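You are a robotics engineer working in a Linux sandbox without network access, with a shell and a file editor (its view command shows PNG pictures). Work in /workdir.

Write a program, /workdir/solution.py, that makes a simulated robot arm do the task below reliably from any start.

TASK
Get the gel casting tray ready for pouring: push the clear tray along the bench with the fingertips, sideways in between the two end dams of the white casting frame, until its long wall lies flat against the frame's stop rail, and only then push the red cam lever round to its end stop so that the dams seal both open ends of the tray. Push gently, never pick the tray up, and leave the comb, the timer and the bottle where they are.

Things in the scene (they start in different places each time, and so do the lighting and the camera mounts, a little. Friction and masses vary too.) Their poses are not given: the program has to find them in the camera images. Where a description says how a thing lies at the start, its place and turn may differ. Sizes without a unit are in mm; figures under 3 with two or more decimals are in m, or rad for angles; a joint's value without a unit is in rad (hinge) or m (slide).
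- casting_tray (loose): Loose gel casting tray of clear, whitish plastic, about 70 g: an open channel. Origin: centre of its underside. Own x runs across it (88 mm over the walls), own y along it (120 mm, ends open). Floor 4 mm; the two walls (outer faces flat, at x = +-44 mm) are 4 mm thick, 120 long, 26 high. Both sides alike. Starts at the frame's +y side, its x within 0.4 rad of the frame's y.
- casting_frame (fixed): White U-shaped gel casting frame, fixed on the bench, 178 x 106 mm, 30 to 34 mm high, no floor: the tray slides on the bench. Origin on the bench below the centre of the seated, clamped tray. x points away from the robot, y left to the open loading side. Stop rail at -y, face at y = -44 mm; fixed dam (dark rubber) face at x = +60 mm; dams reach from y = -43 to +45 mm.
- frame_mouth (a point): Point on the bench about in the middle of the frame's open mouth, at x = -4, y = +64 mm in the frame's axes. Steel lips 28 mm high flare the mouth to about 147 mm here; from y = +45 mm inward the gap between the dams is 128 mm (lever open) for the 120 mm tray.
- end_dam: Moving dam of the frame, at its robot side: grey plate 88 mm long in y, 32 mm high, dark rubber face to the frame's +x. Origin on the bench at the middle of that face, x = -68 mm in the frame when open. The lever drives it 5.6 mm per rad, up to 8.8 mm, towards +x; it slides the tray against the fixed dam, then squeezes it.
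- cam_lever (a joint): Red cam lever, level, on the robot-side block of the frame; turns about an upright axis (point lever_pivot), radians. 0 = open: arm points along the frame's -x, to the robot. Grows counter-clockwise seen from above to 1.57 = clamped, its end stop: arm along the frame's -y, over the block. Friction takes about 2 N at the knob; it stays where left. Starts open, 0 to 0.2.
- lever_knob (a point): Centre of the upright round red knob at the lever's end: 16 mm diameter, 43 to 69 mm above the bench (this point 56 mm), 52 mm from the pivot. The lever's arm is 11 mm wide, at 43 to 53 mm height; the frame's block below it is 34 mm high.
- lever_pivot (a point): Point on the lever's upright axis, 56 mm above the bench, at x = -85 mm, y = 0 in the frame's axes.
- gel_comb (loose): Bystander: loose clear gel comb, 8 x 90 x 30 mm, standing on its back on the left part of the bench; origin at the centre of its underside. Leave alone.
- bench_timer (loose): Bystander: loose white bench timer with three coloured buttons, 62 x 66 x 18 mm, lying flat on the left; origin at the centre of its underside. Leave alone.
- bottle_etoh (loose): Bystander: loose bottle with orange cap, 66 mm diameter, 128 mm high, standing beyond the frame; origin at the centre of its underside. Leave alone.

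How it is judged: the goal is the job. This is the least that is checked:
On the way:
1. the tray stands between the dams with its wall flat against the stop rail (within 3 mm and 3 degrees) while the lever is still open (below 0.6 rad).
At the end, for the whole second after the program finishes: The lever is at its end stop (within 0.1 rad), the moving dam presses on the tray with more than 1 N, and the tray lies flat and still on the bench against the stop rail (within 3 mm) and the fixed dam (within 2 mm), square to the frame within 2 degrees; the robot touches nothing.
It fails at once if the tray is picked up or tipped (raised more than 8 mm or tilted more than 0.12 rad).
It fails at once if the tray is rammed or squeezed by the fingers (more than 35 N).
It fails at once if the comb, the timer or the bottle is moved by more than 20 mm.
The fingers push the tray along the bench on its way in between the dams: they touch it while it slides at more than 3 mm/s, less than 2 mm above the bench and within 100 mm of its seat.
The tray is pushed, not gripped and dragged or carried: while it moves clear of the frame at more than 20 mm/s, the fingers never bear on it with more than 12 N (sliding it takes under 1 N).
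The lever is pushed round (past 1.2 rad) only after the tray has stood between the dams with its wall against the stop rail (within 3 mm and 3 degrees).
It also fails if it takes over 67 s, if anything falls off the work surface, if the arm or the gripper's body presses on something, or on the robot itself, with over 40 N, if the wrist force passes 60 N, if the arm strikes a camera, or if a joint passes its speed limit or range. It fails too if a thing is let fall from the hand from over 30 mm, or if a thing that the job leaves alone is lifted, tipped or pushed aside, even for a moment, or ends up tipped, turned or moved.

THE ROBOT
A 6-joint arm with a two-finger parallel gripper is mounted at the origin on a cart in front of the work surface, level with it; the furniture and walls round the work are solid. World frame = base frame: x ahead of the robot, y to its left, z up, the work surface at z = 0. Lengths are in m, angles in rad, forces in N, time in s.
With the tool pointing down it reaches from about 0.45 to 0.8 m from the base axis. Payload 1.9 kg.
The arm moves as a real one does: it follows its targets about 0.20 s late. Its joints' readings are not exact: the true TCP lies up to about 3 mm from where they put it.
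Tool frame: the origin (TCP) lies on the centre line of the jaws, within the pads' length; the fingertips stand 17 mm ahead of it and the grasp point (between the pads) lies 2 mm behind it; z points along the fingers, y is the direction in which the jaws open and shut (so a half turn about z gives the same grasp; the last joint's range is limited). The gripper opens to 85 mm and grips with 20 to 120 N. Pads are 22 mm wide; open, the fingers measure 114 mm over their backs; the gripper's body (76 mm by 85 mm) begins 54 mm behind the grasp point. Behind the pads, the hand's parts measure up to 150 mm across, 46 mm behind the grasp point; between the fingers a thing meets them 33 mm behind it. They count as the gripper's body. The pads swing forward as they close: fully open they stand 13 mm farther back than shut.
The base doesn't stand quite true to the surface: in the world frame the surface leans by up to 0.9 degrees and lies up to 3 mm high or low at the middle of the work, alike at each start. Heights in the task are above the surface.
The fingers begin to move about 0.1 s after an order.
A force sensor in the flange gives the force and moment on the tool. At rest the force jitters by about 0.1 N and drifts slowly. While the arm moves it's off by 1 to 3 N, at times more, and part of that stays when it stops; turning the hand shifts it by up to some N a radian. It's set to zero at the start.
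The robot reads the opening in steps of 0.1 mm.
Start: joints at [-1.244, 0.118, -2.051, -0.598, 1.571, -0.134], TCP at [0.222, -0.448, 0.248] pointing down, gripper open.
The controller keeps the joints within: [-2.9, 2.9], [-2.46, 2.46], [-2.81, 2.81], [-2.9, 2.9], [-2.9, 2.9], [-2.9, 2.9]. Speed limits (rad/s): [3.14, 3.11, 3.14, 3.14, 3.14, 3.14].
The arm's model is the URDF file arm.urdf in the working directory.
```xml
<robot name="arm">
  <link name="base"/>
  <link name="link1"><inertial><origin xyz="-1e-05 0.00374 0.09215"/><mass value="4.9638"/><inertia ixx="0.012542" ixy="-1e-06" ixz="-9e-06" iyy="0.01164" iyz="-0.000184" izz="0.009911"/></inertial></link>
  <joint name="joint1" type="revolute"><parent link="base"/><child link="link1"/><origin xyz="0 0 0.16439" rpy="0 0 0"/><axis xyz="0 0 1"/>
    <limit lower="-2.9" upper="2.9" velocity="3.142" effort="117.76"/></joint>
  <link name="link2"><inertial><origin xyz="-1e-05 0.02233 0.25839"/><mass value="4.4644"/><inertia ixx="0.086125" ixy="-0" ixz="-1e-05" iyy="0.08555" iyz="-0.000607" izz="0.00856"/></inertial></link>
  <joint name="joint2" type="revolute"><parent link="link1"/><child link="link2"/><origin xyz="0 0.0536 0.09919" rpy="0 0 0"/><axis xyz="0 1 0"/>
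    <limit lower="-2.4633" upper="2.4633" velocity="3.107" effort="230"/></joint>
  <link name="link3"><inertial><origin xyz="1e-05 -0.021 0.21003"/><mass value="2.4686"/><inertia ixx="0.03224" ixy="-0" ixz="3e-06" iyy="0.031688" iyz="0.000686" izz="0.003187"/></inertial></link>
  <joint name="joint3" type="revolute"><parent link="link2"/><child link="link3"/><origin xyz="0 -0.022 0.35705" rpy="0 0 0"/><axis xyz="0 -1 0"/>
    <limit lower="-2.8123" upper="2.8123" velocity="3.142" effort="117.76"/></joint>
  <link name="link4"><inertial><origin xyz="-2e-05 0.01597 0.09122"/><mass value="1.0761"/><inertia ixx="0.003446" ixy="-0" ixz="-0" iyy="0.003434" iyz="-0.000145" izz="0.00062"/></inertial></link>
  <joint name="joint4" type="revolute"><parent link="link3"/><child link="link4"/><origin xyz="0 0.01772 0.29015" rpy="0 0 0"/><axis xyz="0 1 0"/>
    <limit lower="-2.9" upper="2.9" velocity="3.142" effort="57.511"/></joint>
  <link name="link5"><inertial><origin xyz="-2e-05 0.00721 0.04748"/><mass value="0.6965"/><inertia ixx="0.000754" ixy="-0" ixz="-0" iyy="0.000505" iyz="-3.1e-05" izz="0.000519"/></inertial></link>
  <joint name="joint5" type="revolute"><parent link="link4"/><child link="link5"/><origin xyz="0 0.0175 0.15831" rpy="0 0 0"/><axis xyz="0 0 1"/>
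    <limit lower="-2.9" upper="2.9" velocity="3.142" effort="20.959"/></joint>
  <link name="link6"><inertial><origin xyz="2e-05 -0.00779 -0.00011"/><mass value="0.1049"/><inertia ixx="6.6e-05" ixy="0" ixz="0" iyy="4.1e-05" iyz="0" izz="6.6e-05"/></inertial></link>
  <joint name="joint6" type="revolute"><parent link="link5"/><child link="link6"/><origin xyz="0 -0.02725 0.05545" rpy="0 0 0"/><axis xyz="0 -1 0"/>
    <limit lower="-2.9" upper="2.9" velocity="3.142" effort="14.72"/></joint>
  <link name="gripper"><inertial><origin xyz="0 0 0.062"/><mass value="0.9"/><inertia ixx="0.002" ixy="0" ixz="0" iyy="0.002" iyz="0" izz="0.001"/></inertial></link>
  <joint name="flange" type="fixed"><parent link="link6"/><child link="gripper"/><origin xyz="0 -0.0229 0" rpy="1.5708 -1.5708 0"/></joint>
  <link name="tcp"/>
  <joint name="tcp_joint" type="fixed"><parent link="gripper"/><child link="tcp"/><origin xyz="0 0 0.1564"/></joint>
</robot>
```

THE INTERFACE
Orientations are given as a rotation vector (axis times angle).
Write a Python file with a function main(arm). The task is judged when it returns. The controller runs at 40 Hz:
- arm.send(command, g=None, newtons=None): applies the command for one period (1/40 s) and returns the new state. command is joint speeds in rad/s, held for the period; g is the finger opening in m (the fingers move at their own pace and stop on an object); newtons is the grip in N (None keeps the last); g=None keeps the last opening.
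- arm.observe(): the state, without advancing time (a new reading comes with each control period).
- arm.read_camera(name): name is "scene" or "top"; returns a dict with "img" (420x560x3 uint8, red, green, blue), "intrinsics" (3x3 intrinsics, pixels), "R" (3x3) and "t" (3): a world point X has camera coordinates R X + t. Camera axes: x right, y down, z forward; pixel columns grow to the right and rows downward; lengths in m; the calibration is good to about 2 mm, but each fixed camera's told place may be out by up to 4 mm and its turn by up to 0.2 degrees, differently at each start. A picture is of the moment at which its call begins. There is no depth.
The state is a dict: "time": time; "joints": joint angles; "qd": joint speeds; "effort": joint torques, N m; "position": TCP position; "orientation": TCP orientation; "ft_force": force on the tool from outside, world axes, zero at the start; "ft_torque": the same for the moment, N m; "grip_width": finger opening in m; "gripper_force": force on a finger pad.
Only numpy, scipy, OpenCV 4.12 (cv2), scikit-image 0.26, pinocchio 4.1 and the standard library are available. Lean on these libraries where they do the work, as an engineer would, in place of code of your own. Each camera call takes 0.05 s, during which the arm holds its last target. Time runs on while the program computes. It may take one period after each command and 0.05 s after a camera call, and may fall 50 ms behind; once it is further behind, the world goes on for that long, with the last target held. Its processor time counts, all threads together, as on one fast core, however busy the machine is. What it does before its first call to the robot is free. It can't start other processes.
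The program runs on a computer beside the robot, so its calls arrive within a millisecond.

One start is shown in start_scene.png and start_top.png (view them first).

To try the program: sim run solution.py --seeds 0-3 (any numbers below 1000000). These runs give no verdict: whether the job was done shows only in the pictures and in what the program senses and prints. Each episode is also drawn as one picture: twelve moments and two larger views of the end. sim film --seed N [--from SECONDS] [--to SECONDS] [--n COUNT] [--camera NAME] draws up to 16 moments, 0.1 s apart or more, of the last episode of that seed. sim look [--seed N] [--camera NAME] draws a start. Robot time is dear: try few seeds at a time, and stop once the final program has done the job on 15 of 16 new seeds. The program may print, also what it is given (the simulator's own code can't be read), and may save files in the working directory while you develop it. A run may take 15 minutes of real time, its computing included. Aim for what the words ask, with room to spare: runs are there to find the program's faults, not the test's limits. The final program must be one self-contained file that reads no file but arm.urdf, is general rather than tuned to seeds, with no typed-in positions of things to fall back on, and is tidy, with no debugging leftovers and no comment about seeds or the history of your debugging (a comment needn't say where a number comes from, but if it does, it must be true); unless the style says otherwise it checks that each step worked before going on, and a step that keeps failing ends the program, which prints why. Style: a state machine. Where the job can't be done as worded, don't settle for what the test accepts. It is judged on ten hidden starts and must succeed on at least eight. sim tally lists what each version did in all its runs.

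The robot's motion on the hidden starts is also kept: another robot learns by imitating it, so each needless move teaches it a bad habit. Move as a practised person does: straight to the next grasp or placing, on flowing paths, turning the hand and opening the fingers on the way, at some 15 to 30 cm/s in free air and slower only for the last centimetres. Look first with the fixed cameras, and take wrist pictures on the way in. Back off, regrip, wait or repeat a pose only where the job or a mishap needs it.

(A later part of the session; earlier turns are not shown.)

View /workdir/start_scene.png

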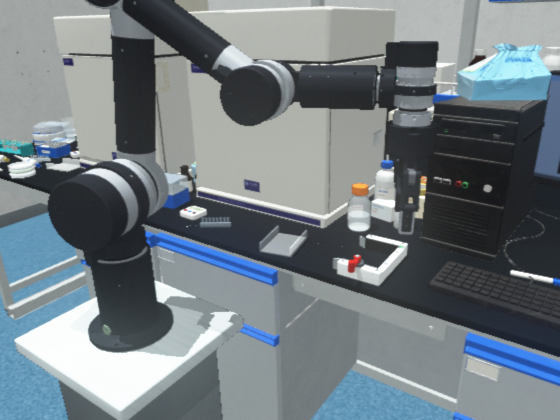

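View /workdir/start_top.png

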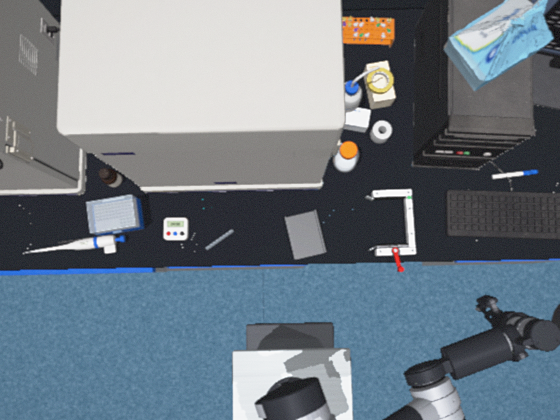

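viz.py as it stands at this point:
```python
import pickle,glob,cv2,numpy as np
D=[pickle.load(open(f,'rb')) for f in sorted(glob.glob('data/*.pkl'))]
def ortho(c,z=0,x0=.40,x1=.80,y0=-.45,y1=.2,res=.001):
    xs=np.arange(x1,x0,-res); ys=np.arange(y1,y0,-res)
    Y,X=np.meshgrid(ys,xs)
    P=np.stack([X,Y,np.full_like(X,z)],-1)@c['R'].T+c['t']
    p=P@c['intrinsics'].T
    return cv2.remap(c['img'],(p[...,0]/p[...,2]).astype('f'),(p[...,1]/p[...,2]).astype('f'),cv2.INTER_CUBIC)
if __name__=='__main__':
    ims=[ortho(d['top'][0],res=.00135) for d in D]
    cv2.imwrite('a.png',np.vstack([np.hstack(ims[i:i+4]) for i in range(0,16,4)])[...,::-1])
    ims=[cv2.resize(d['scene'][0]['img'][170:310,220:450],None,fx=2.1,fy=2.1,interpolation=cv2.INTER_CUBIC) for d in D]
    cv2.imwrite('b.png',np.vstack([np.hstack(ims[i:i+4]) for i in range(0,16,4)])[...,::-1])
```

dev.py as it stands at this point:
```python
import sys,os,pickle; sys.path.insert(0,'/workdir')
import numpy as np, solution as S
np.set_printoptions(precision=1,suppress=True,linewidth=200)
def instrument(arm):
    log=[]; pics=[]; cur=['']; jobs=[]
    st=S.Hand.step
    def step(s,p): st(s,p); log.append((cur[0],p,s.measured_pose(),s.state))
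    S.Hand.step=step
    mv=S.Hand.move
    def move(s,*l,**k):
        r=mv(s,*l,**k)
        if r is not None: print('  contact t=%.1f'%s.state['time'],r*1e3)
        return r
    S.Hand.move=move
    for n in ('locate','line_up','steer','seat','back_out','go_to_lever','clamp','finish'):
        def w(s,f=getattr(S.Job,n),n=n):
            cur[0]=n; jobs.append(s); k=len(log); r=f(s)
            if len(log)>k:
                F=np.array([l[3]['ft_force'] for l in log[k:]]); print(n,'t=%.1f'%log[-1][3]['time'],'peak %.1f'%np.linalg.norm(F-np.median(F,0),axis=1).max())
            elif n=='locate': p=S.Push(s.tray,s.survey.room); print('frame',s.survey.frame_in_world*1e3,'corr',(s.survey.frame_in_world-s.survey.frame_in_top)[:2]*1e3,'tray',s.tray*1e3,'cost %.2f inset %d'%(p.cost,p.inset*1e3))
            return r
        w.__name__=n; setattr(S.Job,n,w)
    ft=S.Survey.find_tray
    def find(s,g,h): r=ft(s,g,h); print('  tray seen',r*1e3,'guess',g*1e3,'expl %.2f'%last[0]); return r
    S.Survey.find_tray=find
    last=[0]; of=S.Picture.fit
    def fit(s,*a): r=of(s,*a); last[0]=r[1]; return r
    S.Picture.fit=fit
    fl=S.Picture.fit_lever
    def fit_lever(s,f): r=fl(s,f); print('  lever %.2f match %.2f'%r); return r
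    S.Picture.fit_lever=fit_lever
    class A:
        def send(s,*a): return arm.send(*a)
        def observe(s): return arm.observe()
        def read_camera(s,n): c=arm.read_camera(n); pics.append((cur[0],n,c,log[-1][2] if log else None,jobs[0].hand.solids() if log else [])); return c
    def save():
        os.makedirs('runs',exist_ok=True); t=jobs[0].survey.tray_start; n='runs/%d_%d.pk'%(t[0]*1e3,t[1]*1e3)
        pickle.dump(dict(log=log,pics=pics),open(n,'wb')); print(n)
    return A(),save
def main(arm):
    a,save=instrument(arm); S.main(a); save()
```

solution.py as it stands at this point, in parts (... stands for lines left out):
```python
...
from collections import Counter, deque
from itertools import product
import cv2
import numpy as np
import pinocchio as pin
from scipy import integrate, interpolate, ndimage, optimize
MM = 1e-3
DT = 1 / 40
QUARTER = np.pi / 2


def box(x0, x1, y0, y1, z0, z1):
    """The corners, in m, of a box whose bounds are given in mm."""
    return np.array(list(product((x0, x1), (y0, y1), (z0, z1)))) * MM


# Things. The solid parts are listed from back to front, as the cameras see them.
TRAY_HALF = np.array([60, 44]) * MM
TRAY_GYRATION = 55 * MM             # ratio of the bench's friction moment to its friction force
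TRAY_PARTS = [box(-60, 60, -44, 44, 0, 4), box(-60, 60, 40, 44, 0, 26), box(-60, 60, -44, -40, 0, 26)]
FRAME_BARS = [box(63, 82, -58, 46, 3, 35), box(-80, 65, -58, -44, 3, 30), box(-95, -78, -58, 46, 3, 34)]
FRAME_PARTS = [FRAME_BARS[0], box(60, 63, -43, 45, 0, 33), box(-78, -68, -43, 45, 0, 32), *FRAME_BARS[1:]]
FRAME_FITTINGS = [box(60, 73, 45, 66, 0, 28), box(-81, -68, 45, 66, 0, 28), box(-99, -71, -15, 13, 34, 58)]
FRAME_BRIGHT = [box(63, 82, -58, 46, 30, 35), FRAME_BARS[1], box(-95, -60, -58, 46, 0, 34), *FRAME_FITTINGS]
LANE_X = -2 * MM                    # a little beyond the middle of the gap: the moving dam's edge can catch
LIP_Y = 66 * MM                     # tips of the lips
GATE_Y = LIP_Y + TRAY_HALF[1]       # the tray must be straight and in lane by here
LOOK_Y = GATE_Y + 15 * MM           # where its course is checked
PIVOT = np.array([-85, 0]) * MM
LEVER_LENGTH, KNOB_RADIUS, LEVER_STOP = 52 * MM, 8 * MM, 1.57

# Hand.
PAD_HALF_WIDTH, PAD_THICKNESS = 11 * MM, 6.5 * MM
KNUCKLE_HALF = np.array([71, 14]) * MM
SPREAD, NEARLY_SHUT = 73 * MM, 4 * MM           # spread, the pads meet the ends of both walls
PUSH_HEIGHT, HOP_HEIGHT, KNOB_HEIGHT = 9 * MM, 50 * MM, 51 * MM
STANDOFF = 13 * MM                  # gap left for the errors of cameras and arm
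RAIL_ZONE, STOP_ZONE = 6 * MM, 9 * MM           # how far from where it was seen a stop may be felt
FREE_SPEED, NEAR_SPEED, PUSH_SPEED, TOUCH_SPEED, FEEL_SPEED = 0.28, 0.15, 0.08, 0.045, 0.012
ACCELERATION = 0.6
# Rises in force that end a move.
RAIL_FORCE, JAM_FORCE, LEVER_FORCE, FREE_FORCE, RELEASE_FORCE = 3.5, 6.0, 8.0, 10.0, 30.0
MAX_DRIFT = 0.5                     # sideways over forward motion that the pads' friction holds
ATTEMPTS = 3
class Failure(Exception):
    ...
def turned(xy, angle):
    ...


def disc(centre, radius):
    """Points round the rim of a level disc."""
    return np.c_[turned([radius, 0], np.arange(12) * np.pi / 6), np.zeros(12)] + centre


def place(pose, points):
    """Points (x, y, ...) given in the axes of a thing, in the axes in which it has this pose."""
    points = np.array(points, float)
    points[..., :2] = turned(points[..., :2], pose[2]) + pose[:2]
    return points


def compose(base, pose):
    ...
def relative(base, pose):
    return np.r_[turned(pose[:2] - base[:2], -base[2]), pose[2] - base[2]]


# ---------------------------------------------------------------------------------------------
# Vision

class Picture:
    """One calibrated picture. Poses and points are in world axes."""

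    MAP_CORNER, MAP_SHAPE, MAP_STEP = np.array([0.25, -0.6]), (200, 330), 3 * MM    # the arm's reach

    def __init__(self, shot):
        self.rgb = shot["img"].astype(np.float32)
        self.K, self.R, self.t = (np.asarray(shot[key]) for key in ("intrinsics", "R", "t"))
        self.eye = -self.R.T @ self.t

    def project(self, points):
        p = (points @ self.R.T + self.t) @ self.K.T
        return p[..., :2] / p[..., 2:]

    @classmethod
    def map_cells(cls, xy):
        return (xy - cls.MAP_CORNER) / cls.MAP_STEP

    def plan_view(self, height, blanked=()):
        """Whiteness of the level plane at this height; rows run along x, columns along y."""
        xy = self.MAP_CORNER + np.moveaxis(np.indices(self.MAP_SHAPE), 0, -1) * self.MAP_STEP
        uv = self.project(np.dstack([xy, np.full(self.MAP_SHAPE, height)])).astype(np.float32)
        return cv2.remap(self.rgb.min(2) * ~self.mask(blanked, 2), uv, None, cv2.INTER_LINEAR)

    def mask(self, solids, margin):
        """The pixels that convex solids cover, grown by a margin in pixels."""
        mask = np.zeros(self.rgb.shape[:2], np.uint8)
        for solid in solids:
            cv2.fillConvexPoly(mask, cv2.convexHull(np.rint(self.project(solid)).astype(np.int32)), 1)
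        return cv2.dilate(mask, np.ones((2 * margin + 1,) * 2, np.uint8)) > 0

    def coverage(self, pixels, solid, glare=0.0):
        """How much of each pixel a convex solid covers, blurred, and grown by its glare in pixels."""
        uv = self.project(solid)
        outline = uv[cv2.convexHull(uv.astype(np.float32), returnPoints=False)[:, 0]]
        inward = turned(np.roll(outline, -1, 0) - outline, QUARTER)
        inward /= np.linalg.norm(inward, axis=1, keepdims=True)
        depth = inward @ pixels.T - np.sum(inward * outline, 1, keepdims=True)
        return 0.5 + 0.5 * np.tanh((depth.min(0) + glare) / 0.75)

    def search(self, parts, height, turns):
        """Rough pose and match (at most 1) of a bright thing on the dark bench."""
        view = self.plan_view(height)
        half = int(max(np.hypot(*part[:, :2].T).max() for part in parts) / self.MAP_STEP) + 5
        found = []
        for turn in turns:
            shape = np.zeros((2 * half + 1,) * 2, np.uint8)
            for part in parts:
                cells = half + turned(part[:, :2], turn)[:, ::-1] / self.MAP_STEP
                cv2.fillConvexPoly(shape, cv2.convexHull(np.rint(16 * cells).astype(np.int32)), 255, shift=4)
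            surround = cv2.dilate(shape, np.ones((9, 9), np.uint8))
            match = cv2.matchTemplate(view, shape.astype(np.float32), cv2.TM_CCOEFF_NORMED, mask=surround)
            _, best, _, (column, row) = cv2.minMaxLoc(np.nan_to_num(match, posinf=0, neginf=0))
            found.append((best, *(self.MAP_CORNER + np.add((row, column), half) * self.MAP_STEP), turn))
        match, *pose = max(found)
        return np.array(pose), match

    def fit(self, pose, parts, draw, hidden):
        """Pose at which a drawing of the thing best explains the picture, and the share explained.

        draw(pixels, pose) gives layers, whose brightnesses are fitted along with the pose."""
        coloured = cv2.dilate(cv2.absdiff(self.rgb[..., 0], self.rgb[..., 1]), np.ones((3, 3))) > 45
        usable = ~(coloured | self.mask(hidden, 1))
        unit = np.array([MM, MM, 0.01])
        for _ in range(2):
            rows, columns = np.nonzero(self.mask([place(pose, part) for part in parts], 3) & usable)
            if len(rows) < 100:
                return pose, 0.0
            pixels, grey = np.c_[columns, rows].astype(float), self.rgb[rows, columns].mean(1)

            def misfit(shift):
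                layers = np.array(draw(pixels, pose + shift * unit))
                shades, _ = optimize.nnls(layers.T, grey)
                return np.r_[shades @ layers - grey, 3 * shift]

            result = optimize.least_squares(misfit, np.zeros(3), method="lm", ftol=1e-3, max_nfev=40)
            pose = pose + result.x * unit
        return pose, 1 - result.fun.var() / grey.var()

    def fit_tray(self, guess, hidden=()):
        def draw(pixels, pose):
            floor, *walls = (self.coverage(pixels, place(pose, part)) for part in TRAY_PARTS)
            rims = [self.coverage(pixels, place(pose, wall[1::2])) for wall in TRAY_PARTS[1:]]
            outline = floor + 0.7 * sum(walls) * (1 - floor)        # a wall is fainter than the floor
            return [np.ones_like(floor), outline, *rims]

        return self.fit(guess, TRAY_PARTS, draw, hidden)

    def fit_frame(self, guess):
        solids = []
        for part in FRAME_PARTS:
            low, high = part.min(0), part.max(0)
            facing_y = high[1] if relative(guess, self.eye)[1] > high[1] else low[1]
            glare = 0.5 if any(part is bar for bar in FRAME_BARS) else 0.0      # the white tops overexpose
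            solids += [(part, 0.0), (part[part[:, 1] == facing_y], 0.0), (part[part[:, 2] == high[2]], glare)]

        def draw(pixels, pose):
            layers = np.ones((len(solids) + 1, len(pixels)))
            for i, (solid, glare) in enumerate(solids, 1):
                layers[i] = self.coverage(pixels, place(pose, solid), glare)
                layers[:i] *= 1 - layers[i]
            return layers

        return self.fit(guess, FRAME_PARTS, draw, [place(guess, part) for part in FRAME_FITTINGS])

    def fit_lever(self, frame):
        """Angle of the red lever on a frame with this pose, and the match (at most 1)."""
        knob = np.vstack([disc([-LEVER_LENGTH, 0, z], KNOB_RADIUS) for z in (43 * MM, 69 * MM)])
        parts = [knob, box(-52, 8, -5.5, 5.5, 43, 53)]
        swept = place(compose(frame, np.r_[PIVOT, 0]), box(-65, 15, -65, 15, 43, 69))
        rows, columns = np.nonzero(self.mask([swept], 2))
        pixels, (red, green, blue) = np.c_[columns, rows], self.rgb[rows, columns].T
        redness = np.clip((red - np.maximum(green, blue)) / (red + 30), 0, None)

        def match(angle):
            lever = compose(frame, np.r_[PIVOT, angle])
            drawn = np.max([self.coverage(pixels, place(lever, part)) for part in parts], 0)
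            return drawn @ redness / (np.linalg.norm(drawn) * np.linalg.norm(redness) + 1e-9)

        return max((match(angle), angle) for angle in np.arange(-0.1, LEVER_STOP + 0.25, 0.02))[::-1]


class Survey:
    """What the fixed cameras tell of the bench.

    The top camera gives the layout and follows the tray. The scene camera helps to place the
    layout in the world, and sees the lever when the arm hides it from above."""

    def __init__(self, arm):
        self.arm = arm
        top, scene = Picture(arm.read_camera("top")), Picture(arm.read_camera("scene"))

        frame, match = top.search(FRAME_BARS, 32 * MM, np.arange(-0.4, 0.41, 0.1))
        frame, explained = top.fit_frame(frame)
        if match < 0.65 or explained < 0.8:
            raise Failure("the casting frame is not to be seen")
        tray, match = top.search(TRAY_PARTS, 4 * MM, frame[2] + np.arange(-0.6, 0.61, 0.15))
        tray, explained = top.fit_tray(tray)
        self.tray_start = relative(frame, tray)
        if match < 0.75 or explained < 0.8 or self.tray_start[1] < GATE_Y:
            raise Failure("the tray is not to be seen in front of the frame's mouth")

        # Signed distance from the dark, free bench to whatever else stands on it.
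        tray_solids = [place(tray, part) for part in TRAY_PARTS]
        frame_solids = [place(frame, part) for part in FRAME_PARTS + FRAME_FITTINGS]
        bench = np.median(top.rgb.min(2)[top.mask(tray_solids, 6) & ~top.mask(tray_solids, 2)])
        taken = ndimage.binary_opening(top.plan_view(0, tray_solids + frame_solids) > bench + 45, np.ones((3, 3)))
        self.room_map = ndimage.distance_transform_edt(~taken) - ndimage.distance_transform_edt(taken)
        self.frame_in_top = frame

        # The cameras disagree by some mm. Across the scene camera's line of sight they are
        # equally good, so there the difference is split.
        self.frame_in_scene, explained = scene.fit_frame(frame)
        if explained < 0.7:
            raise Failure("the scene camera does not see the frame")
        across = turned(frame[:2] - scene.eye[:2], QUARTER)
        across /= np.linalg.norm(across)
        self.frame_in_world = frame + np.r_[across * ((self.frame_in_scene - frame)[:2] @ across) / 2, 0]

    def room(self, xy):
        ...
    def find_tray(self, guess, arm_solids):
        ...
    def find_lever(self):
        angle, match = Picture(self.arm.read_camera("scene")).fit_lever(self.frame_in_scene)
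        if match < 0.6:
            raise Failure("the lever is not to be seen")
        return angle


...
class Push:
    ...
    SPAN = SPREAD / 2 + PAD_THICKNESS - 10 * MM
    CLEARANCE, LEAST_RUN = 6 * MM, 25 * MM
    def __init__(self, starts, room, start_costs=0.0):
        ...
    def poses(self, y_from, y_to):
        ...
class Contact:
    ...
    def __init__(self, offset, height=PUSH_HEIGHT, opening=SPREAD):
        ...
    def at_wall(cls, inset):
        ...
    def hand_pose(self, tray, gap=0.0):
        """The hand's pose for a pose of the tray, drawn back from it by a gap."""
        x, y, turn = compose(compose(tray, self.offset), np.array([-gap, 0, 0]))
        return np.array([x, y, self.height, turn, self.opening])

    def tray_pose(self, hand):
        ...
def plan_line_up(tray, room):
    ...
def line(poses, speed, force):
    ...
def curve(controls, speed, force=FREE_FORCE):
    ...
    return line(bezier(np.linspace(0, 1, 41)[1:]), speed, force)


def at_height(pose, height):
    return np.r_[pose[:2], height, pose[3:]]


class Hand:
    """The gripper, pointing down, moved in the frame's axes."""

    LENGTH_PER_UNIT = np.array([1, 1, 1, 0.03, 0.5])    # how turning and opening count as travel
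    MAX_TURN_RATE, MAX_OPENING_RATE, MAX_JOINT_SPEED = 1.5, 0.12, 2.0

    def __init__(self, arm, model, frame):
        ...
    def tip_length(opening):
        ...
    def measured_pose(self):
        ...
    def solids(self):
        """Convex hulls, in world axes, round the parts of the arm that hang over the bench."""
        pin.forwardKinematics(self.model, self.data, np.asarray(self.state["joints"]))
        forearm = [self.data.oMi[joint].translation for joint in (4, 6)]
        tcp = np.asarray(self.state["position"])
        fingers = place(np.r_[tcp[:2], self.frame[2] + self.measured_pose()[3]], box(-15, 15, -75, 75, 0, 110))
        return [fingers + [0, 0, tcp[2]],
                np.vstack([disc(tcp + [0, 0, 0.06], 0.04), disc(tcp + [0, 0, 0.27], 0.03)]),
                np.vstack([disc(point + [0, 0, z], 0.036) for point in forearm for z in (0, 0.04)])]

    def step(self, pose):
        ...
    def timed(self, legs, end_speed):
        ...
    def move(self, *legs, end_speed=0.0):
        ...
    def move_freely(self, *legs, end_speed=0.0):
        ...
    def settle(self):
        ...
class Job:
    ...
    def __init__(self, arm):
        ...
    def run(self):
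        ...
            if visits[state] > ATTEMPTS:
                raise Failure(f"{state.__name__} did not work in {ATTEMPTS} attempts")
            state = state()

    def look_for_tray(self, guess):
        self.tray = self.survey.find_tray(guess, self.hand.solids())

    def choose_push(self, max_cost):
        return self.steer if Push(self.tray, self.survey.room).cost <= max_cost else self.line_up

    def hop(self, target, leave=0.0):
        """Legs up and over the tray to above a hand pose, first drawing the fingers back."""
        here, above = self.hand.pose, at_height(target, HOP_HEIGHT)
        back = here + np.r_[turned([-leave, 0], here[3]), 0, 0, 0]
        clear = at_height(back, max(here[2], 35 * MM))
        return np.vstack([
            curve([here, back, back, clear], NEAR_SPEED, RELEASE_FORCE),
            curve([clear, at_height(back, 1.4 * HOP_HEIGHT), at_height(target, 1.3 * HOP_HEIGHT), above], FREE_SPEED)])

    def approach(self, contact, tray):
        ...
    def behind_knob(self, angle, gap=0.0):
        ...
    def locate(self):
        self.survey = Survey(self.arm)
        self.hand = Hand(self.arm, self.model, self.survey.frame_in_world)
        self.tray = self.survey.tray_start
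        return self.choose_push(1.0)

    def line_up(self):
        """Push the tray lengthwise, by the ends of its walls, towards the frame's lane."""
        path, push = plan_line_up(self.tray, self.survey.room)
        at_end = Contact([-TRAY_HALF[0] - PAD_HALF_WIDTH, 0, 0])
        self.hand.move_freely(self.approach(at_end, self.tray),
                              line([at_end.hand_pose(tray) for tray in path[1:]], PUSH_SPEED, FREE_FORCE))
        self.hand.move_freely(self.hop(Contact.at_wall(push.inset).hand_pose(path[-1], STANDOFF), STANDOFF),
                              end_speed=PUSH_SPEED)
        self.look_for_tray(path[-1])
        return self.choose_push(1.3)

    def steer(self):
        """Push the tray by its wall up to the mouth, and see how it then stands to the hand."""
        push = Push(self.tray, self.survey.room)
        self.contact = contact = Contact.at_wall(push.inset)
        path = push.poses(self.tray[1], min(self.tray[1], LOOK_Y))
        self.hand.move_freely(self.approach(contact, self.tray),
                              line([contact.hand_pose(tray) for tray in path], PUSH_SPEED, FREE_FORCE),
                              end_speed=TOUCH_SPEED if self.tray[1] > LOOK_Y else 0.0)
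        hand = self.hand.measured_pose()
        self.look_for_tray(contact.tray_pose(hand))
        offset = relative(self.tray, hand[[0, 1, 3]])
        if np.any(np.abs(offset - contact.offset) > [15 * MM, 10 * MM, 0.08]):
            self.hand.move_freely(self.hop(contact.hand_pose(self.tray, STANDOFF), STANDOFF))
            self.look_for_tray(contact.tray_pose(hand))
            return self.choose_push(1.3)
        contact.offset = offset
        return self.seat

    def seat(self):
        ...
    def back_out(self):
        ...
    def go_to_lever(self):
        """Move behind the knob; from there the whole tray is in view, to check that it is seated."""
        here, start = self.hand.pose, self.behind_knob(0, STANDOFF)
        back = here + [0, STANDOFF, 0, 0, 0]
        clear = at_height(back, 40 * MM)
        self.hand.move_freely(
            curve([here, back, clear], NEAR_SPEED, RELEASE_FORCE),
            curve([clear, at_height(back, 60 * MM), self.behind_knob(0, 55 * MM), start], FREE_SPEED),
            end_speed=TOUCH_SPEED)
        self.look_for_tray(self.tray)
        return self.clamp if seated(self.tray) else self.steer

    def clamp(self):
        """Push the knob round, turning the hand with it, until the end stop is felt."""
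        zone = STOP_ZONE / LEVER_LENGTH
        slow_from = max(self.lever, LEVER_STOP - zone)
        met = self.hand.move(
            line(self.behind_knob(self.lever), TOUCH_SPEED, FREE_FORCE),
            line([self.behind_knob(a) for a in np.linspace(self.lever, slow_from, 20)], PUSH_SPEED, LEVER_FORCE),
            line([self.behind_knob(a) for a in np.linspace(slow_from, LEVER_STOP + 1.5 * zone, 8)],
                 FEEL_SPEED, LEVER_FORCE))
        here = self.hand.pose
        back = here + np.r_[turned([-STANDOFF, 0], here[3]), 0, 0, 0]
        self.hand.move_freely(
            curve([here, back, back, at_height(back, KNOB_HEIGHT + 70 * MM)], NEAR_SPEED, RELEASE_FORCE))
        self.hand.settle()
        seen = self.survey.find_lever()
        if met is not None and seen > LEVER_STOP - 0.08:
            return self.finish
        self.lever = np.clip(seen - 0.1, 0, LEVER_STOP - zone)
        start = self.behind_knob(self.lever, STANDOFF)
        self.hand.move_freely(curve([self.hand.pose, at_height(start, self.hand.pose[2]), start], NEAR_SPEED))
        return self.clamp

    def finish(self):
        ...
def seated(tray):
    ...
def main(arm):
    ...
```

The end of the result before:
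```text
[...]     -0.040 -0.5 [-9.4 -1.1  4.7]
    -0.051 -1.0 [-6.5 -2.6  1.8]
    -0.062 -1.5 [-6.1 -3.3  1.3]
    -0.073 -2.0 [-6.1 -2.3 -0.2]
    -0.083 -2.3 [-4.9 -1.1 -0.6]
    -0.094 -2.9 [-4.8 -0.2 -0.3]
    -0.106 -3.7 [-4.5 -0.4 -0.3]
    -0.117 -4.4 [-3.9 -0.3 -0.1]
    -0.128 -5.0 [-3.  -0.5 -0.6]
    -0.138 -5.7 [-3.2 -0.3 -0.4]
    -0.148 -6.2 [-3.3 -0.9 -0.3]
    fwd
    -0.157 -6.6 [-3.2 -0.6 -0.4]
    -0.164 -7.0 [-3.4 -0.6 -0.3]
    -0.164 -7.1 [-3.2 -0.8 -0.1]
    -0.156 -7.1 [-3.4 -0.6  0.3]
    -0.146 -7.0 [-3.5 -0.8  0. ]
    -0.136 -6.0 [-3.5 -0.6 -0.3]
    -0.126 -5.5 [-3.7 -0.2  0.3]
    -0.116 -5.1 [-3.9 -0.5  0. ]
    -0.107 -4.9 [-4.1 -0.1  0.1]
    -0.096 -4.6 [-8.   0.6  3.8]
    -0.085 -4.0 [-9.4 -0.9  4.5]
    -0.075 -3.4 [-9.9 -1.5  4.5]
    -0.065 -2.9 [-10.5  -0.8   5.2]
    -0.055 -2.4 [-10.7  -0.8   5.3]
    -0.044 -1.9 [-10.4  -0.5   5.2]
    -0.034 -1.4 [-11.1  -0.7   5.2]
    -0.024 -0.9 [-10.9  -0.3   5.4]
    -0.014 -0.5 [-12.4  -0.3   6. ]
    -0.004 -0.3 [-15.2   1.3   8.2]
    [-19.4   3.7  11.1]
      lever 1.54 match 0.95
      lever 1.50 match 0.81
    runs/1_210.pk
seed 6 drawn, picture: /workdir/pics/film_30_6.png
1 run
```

```bash
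cd /workdir; cat > lv.py <<'E'
import numpy as np, solution as S
from solution import *
def fine(P,frame,a0=1.52):
    knob=np.vstack([disc([-LEVER_LENGTH,0,z],KNOB_RADIUS) for z in (.043,.069)]); hub=np.vstack([disc([0,0,z],.009) for z in (.043,.056)])
    parts=[knob,box(-52,0,-5.5,5.5,43,53),hub]; cap=disc([0,0,.058],.0045)
    L=lambda x:compose(frame,np.r_[PIVOT+x[:2]*1e-3,x[2]*.02+a0])
    r,c=np.nonzero(P.mask([place(L(np.zeros(3)),p) for p in parts],3)); px=np.c_[c,r]; R,G,B=P.rgb[r,c].T; red=R-(G+B)/2
    def f(x):
        k,a,h=[P.coverage(px,place(L(x),p)) for p in parts]; cp=P.coverage(px,place(L(x),cap))
        M=np.array([k,np.maximum(a,h)*(1-k)*(1-cp),k*0+1]).T; return M@np.linalg.lstsq(M,red)[0]-red
    x=optimize.least_squares(f,np.zeros(3)).x; return np.r_[x[:2],x[2]*.02+a0]
E
cat > e5.py <<'E'
import sys; sys.path.insert(0,'/workdir')
from dev import *
from solution import line,curve,at_height,MM
import lv
EMPTY=False
def main(arm):
    a,save=instrument(arm); j=S.Job(a); st=j.locate()
    if EMPTY:
        b=j.behind_knob(0,.013); j.hand.move(curve([j.hand.pose,at_height(b,.2),b],.28)); st=j.clamp
    while st.__name__!='finish': st=st()
    h=j.hand; v=j.survey
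    for k in range(4):
        s=lv.fine(S.Picture(a.read_camera('scene')),v.frame_in_scene); t=lv.fine(S.Picture(a.read_camera('top')),v.frame_in_top); print('t=%.1f scene %.3f top %.3f'%(h.state['time'],s[2],t[2]),s[:2],t[:2])
        if k==0: h.move(line(h.pose+[-.05,-.02,.06,0,0],.2,20))
        for _ in range(3): h.settle()
E
sed 's/^EMPTY=False/EMPTY=True/' e5.py > e6.py; sim run e6.py --seeds 6; sim run e5.py --seeds 6,2,3
```

```text
seed 6: ran (10.8 s, 0.3 s of it while the program computed)
  peaks (forces smoothed over 0.04 s; joint_speed as a share of its limit): {'wrist_N': 14.57, 'joint_speed': 0.42}
  printed:
    frame [ 501.2 -317.8   20.5] corr [-0.6  1.7] tray [  1.3 210.7 -32.8] cost 0.03 inset 0
      contact t=4.8 [-104.   -52.5   51.3    7.3    4. ]
      lever 1.66 match 0.96
    clamp t=5.8 peak 15.2
    t=5.8 scene 1.601 top 1.570 [2.6 1.8] [ 0.3 -0.5]
    t=7.4 scene 1.600 top 1.572 [2.7 1.9] [ 0.4 -0.6]
    t=8.1 scene 1.601 top 1.573 [2.7 1.9] [ 0.4 -0.6]
    t=8.8 scene 1.600 top 1.572 [2.7 1.9] [ 0.4 -0.6]
seed 6 drawn, picture: /workdir/pics/film_31_6.png
1 run
seed 6: ran (17.4 s, 0.3 s of it while the program computed)
  peaks (forces smoothed over 0.04 s; joint_speed as a share of its limit): {'wrist_N': 19.9, 'joint_speed': 0.42}
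  printed:
    frame [ 501.2 -317.8   20.5] corr [-0.6  1.7] tray [  1.3 210.7 -32.8] cost 0.03 inset 0
      tray seen [ -2.7 134.2 -19.6] guess [ -1.  137.8  -9.2] expl 0.95
    steer t=4.6 peak 3.1
      contact t=7.3 [   -0.6    58.2     9.4 -1560.1    73. ]
    seat t=7.3 peak 10.9
      tray seen [-0.9 -1.   6.4] guess [-1.6 -0.5  0.3] expl 0.94
    go_to_lever t=8.5 peak 11.2
      contact t=11.4 [-103.5  -50.9   51.6   36.1    4. ]
      lever 1.54 match 0.95
    clamp t=12.4 peak 20.1
    t=12.4 scene 1.510 top 1.497 [2.4 1.6] [-0.1 -0.4]
    t=14.0 scene 1.510 top 1.491 [2.6 1.7] [ 0.  -0.5]
    t=14.7 scene 1.510 top 1.491 [2.6 1.7] [ 0.1 -0.5]
    t=15.4 scene 1.510 top 1.491 [2.6 1.7] [ 0.  -0.5]
seed 2: ran (18.21 s, 0.33 s of it while the program computed)
  peaks (forces smoothed over 0.04 s; joint_speed as a share of its limit): {'wrist_N': 21.63, 'joint_speed': 0.43}
  printed:
    frame [ 523.7 -279.1  -43.1] corr [-0.9  2.1] tray [ -49.6  251.4 -245.6] cost 0.93 inset 5
      tray seen [-16.9 138.6 -23.5] guess [-13.2 138.  -12.3] expl 0.98
    steer t=5.4 peak 2.3
      contact t=8.3 [   -3.5    54.2     9.4 -1559.2    63. ]
    seat t=8.3 peak 10.3
      tray seen [-1.9 -0.5  3. ] guess [-1.6 -0.2  0.4] expl 0.97
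    go_to_lever t=9.4 peak 10.7
      contact t=12.2 [-104.7  -54.9   51.7   16.7    4. ]
      lever 1.52 match 0.95
    clamp t=13.2 peak 20.0
    t=13.2 scene 1.487 top 1.560 [3.4 1.5] [ 0.4 -0.1]
    t=14.8 scene 1.487 top 1.487 [3.4 1.5] [ 0.8 -1. ]
    t=15.5 scene 1.487 top 1.487 [3.4 1.5] [ 0.8 -0.9]
    t=16.2 scene 1.487 top 1.487 [3.4 1.5] [ 0.7 -1. ]
seed 3: ran (18.95 s, 0.33 s of it while the program computed)
  peaks (forces smoothed over 0.04 s; joint_speed as a share of its limit): {'wrist_N': 18.03, 'joint_speed': 0.42}
  printed:
    frame [ 520.8 -344.5   67. ] corr [-0.9  2.6] tray [ -27.8  306.6 -324.1] cost 0.57 inset 0
      tray seen [-13.8 132.7 -37.6] guess [ -8.6 137.2 -31.4] expl 0.95
    steer t=6.0 peak 2.5
      contact t=8.7 [    3.     59.3     9.4 -1563.9    73. ]
    seat t=8.7 peak 11.9
      tray seen [-1.4 -0.9  5.5] guess [-1.6 -0.3  0.6] expl 0.95
    go_to_lever t=9.9 peak 12.3
      contact t=12.9 [-101.7  -50.    51.5   67.7    4. ]
      lever 1.52 match 0.95
    clamp t=14.0 peak 16.7
    t=14.0 scene 1.473 top 1.491 [3.  0.9] [ 0.2 -0. ]
    t=15.6 scene 1.504 top 1.488 [3.2 1.2] [ 0.4 -0.4]
    t=16.2 scene 1.504 top 1.488 [3.1 1.2] [ 0.4 -0.4]
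    t=16.9 scene 1.504 top 1.488 [3.1 1.2] [ 0.4 -0.4]
seed 2 drawn, picture: /workdir/pics/film_34_2.png
seed 3 drawn, picture: /workdir/pics/film_34_3.png
seed 6 drawn, picture: /workdir/pics/film_34_6.png
3 run
```

```bash
cd /workdir; cat > e7.py <<'E'
import sys; sys.path.insert(0,'/workdir')
from dev import *
from solution import line,curve,at_height,MM
import lv
def main(arm):
    a,save=instrument(arm); j=S.Job(a); st=j.locate
    while st.__name__!='clamp': st=st()
    h=j.hand; B=j.behind_knob; v=j.survey; x0=0
    for name,speed,extra in (('fast',.1,0),('15',.015,0),('4',.004,0),('hard+8',.008,.04),('lift',0,0)):
        m=h.move(line([B(x) for x in np.linspace(x0,1.38,20)],.08,12),line([B(x) for x in np.linspace(1.38,1.85,20)],.012,8)); a0=m[3]+np.pi/2
        if extra: h.move(line(B(a0+extra),.01,50)); h.settle(); print(h.state['ft_force'])
        if speed: h.move(line([B(x) for x in np.linspace(a0-.03,a0-.13,5)],speed,40),line(B(1.35),.1,40))
        else: h.move(line(at_height(B(a0-.025),.075),.02,40))
        h.move(line(at_height(B(1.35),.14),.2,40)); h.settle()
        print(name,'scene %.3f top %.3f'%(lv.fine(S.Picture(a.read_camera('scene')),v.frame_in_scene)[2],lv.fine(S.Picture(a.read_camera('top')),v.frame_in_top)[2]))
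        x0=1.33; h.move(line(B(x0),.15,20))
E
sim run e7.py --seeds 6
```

```text
seed 6: ran (36.2 s, 0.3 s of it while the program computed)
  peaks (forces smoothed over 0.04 s; joint_speed as a share of its limit): {'wrist_N': 30.07, 'joint_speed': 0.42}
  printed:
    frame [ 501.2 -317.8   20.5] corr [-0.6  1.7] tray [  1.3 210.7 -32.8] cost 0.03 inset 0
      tray seen [ -2.7 134.2 -19.6] guess [ -1.  137.8  -9.2] expl 0.95
    steer t=4.6 peak 3.1
      contact t=7.3 [   -0.6    58.2     9.4 -1560.1    73. ]
    seat t=7.3 peak 10.9
      tray seen [-0.9 -1.   6.4] guess [-1.6 -0.5  0.3] expl 0.94
    go_to_lever t=8.5 peak 11.2
      contact t=11.3 [-103.5  -50.3   51.5   29.5    4. ]
    fast scene 1.511 top 1.512
      contact t=15.3 [-103.6  -49.9   51.2   23.8    4. ]
    15 scene 1.510 top 1.513
      contact t=19.7 [-103.5  -50.    51.2   28.9    4. ]
    4 scene 1.511 top 1.513
      contact t=25.6 [-103.6  -50.1   51.2   29.1    4. ]
    [-26.6   8.9  15.5]
    hard+8 scene 1.511 top 1.512
      contact t=31.6 [-103.6  -49.9   51.2   24.     4. ]
    lift scene 1.511 top 1.513
seed 6 drawn, picture: /workdir/pics/film_35_6.png
1 run
```

```bash
cd /workdir; python3 - <<'E'
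s=open('solution.py').read()
def sub(a,b):
    global s
    assert s.count(a)==1,a
    s=s.replace(a,b)
def between(a,b,new):
    global s
    i=s.index(a); j=s.index(b,i) if b else len(s); s=s[:i]+new+s[j:]
between("    def fit_lever","class Survey",'''    def fit_lever(self, frame):
        """Angle of the red lever on a frame with this pose, and the share of the redness explained."""
        swept = place(frame, box(-150, -70, -65, 15, 43, 69))
        rows, columns = np.nonzero(self.mask([swept], 2))
        pixels, redness = np.c_[columns, rows], self.rgb[rows, columns] @ [1, -0.5, -0.5]
        redness = redness.clip(0)

        def misfit(shift):
            lever = compose(frame, np.r_[PIVOT + shift[:2] * MM, shift[2]])
            knob, arm, hub, cap = (self.coverage(pixels, place(lever, part)) for part in LEVER_PARTS)
            layers = np.array([knob, np.maximum(arm, hub) * (1 - knob) * (1 - cap)])
            return optimize.nnls(layers.T, redness)[0] @ layers - redness

        rough = min(([0, 0, angle] for angle in np.arange(0, LEVER_STOP + 0.1, 0.1)),
                    key=lambda shift: np.linalg.norm(misfit(np.array(shift))))
        result = optimize.least_squares(misfit, rough, method="lm", ftol=1e-4, max_nfev=60)
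        return result.x[2], 1 - result.fun.var() / (redness.var() + 1e-9)


''')
between("def disc(","def place(","")
sub('''# Things. The solid''','''def post(centre, radius, heights):
    """Points round the rims of an upright cylinder."""
    rim = radius * np.exp(1j * np.arange(12) * np.pi / 6)
    return np.vstack([np.c_[rim.real, rim.imag, np.full(12, z)] for z in heights]) + centre


# Things. The solid''')
sub("LEVER_LENGTH, KNOB_RADIUS, LEVER_STOP = 52 * MM, 8 * MM, 1.57\n","""LEVER_LENGTH, KNOB_RADIUS, LEVER_STOP = 52 * MM, 8 * MM, 1.57
LEVER_SHUT = LEVER_STOP - 0.1       # once let go, the squeezed dams ease the lever a little off its stop
LEVER_PARTS = [post([-52, 0, 0], 8, (43, 69)) * MM, box(-52, 0, -5.5, 5.5, 43, 53),     # knob, arm
               post(0, 9, (43, 56)) * MM, post(0, 4.5, (58,)) * MM]                     # hub, its steel cap
""")
between("        return [fingers + [0, 0, tcp[2]],","    def step(",'''        return [fingers + [0, 0, tcp[2]],
                np.vstack([post(tcp, 0.04, (0.06,)), post(tcp, 0.03, (0.27,))]),
                np.vstack([post(point, 0.036, (0, 0.04)) for point in forearm])]

''')
sub("""    The top camera gives the layout and follows the tray. The scene camera helps to place the
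    layout in the world, and sees the lever when the arm hides it from above.""","""    The top camera gives the layout, and follows tray and lever. The scene camera helps to place
    the layout in the world.""")
s=s.replace("self.frame_in_scene","frame_in_scene").replace('Picture(self.arm.read_camera("scene")).fit_lever(frame_in_scene)','Picture(self.arm.read_camera("top")).fit_lever(self.frame_in_top)')
sub("        angle, match = Picture(self.arm","        angle, explained = Picture(self.arm"); sub("        if match < 0.6:\n","        if explained < 0.6:\n")
between("    def choose_push","    def hop",'''    def choose_push(self):
        """Steer the tray in from where it stands, unless that is hard and lining it up would help."""
        cost = Push(self.tray, self.survey.room).cost
        if cost > 1 and plan_line_up(self.tray, self.survey.room)[1].cost < cost - 0.2:
            return self.line_up
        return self.steer

''')
s=s.replace("self.choose_push(1.3)","self.choose_push()").replace("self.choose_push(1.0)","self.choose_push()")
sub("min(self.tray[1], LOOK_Y))","min(self.tray[1] - 22 * MM, LOOK_Y))")
sub("end_speed=TOUCH_SPEED if self.tray[1] > LOOK_Y else 0.0)","end_speed=TOUCH_SPEED)")
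sub('''        return self.clamp if seated(self.tray) else self.steer
''','''        return self.clamp if seated(self.tray) else self.return_to_tray

    def return_to_tray(self):
        """Put the fingertips back on a tray that has stopped short of the rail."""
        self.hand.move_freely(self.approach(self.contact, self.tray + [0, RAIL_ZONE, 0]))
        return self.seat
''')
sub("LEVER_STOP + 1.5 * zone, 8)]","LEVER_STOP + 2 * zone, 8)]")
sub("RAIL_ZONE, STOP_ZONE = 6 * MM, 9 * MM ","RAIL_ZONE, STOP_ZONE = 6 * MM, 8 * MM ")
sub("""        back = here + np.r_[turned([-STANDOFF, 0], here[3]), 0, 0, 0]
        self.hand.move_freely(
            curve([here, back, back, at_height(back, KNOB_HEIGHT + 70 * MM)], NEAR_SPEED, RELEASE_FORCE))
""","""        back = drawn_back(here, 40 * MM)        # far enough for the top camera to see the lever
        self.hand.move_freely(curve([here, back, at_height(back, KNOB_HEIGHT + 60 * MM)], NEAR_SPEED, RELEASE_FORCE))
""")
sub("seen > LEVER_STOP - 0.08","seen > LEVER_SHUT")
sub("back = here + np.r_[turned([-leave, 0], here[3]), 0, 0, 0]","back = drawn_back(here, leave)")
sub("back = here + [0, STANDOFF, 0, 0, 0]","back = drawn_back(here, STANDOFF)")
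sub('''class Hand:''','''def drawn_back(pose, gap):
    """A hand pose moved against the direction in which the fingers push."""
    return pose - np.r_[turned([gap, 0], pose[3]), 0, 0, 0]


class Hand:''')
sub("""        x, y, turn = compose(compose(tray, self.offset), np.array([-gap, 0, 0]))
        return np.array([x, y, self.height, turn, self.opening])""","""        x, y, turn = compose(tray, self.offset)
        return drawn_back(np.array([x, y, self.height, turn, self.opening]), gap)""")
open('solution.py','w').write(s)
s=open('dev.py').read()
s=s.replace("'go_to_lever',","'go_to_lever','return_to_tray',").replace("lever %.2f","lever %.3f")
open('dev.py','w').write(s)
E
cat > t6.py <<'E'
from viz import D
import solution as S, numpy as np, glob, cv2
from scipy.spatial.transform import Rotation as Ro
np.set_printoptions(precision=0,suppress=True,linewidth=200)
c=dict(D[0]['top'][0]); c['R']=Ro.from_matrix([d['top'][0]['R'] for d in D]).mean().as_matrix(); c['t']=-c['R']@np.mean([S.Picture(d['top'][0]).eye for d in D],0)
shots=[d['top'][0] for d in D]+[dict(c,img=cv2.imread(f)[...,::-1]) for f in sorted(glob.glob('looks/*'))]
class A:
    def __init__(s,c): s.c=c
    def read_camera(s,n): return s.c
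nl=0; V=[]
for i,c in enumerate(shots):
    v=S.Survey(A(c)); V.append(v); j=S.Job(None); j.survey=v; j.tray=v.tray_start; p=S.Push(j.tray,v.room); c0=p.cost; st=j.choose_push().__name__
    if st=='line_up': nl+=1; path,p=S.plan_line_up(j.tray,v.room)
    P=p.poses(p.path[0,1],60e-3); ct=S.Contact.at_wall(p.inset); H=np.array([ct.hand_pose(P[0],S.STANDOFF)]+[ct.hand_pose(t) for t in P])
    kn=min(v.room(H[:,:2]+S.turned([a,.071],H[:,3])).min() for a in (-.014,.014)); fg=min(v.room(H[:,:2]+S.turned([-.011,b],H[:,3])).min() for b in (0,.05)); tr=v.room(P[:,:2]+S.turned([.06,.044],P[:,2])).min()
    if c0>.9 or kn<.008 or fg<.03 or tr<.01: print(i,j.tray*1e3,st,'%.2f %.2f inset %d'%(c0,p.cost,p.inset*1e3),'room knuckle,finger,tray',np.array([kn,fg,tr])*1e3,'lever %.2f %.2f'%S.Picture(c).fit_lever(v.frame_in_top))
print(nl,len(shots))
rng=np.random.default_rng(0); out=[]
for k in range(1500):
    f=np.array([rng.uniform(.485,.535),rng.uniform(-.35,-.245),rng.uniform(-.07,.15)]); t=np.array([rng.uniform(.45,.5),rng.uniform(-.13,.02),rng.uniform(-.4,.4)]); r=S.relative(f,t)
    if r[1]<.15 or abs(r[2])>.47: continue
    v=V[6]; v.frame_in_top=f; j.survey=v; j.tray=r; st=j.choose_push().__name__; p=S.plan_line_up(r,v.room)[1] if st=='line_up' else S.Push(r,v.room); out.append((p.cost,st=='line_up',*r*1e3,*f*1e3))
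out=np.array(out); print(len(out),'line-up %',out[:,1].mean()*100,'cost>1 %',(out[:,0]>1).mean()*100,(out[:,0]>1.3).mean()*100); out[:,0]*=100; print(out[np.argsort(-out[:,0])[:15]])
E
OMP_NUM_THREADS=1 python3 t6.py
```

```text
0 [ -11.  159. -370.] line_up 1.26 0.34 inset 0 room knuckle,finger,tray [12. 33. 26.] lever 0.13 0.96
1 [-72. 323. 463.] steer 0.79 0.79 inset 5 room knuckle,finger,tray [-0. 22. 10.] lever 0.12 0.96
3 [ -50.  251. -246.] steer 0.93 0.93 inset 5 room knuckle,finger,tray [ 7. 28. 23.] lever 0.07 0.95
11 [ -68.  158. -109.] line_up 3.14 0.48 inset 5 room knuckle,finger,tray [ 8. 28. 22.] lever 0.20 0.96
12 [ -49.  219. -298.] line_up 1.21 0.16 inset 0 room knuckle,finger,tray [ 8. 30. 21.] lever 0.20 0.95
13 [ -70.  287. -223.] steer 0.93 0.93 inset 5 room knuckle,finger,tray [11. 30. 25.] lever 0.21 0.95
16 [-39. 185.  31.] steer 0.87 0.87 inset 0 room knuckle,finger,tray [ 7. 28. 26.] lever 0.15 0.94
20 [-63. 177. -90.] line_up 3.24 1.92 inset 15 room knuckle,finger,tray [-6. 17. -3.] lever 0.15 0.96
24 [-40. 159. -60.] line_up 1.59 0.10 inset 0 room knuckle,finger,tray [17. 38. 31.] lever 0.10 0.93
27 [ -23.  150. -107.] line_up 1.21 0.07 inset 0 room knuckle,finger,tray [46. 68. 59.] lever 0.06 0.88
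31 [ -39.  205. -242.] line_up 1.06 0.13 inset 0 room knuckle,finger,tray [20. 41. 31.] lever 0.06 0.95
34 [-43. 230.  89.] steer 0.48 0.48 inset 0 room knuckle,finger,tray [ 7. 28. 25.] lever 0.11 0.96
35 [ -68.  200. -102.] line_up 1.53 0.18 inset 0 room knuckle,finger,tray [ 6. 27. 21.] lever 0.14 0.94
38 [ -54.  258. -269.] steer 0.95 0.95 inset 0 room knuckle,finger,tray [23. 44. 44.] lever 0.20 0.95
41 [-63. 222. -36.] line_up 1.01 0.27 inset 0 room knuckle,finger,tray [ 7. 27. 22.] lever 0.08 0.94
42 [-55. 162. 171.] line_up 1.63 0.47 inset 10 room knuckle,finger,tray [ 6. 27.  7.] lever 0.12 0.96
44 [-60. 183. 247.] line_up 1.09 0.45 inset 5 room knuckle,finger,tray [ 8. 29. 17.] lever 0.12 0.96
47 [-88. 267. 189.] steer 2.04 2.04 inset 15 room knuckle,finger,tray [-5. 19.  3.] lever 0.15 0.95
49 [ -2. 213. 127.] steer 0.20 0.20 inset 0 room knuckle,finger,tray [28. 23. 59.] lever 0.13 0.88
55 [-65. 199. 143.] line_up 1.10 0.58 inset 10 room knuckle,finger,tray [ 6. 27. 12.] lever 0.19 0.95
57 [ -66.  193. -222.] line_up 2.80 1.41 inset 15 room knuckle,finger,tray [ 4. 25. -2.] lever 0.12 0.96
62 [-25. 150. -30.] line_up 1.16 0.12 inset 0 room knuckle,finger,tray [34. 55. 47.] lever 0.04 0.88
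66 [ -33.  207. -326.] line_up 1.02 0.13 inset 0 room knuckle,finger,tray [13. 34. 24.] lever 0.07 0.93
72 [-70. 228.  27.] steer 0.95 0.95 inset 0 room knuckle,finger,tray [15. 35. 35.] lever 0.04 0.97
15 76
1420 line-up % 13.028169014084506 cost>1 % 0.9859154929577465 0.49295774647887325
[[ 190.    1.  -95.  215. -156.  534. -249.  -69.]
 [ 181.    0.  -56.  262.  433.  531. -248.  -67.]
 [ 180.    0.  -94.  248.  287.  535. -256.  -52.]
 [ 177.    1.  -69.  151.  -96.  533. -256.  -62.]
 [ 150.    0.   12.  152.  324.  487. -270.   15.]
 [ 138.    1.  -73.  186. -317.  535. -257.  -36.]
 [ 131.    0.  -67.  276.  115.  529. -264.  -62.]
 [ 128.    0.  -49.  265.   -0.  534. -271.  -45.]
 [ 121.    0.  -42.  195.  372.  530. -265.  -40.]
 [ 120.    1.  -51.  190.  -41.  530. -252.  -53.]
 [ 119.    0.   16.  171.  331.  487. -290.   42.]
 [ 119.    0.   25.  170.  216.  486. -273.  107.]
 [ 119.    1.  -71.  159.  234.  529. -251.  -53.]
 [ 100.    0.    4.  181.  432.  489. -263.  -33.]
 [ 100.    0.  -26.  163.  -82.  508. -279.   18.]]
```

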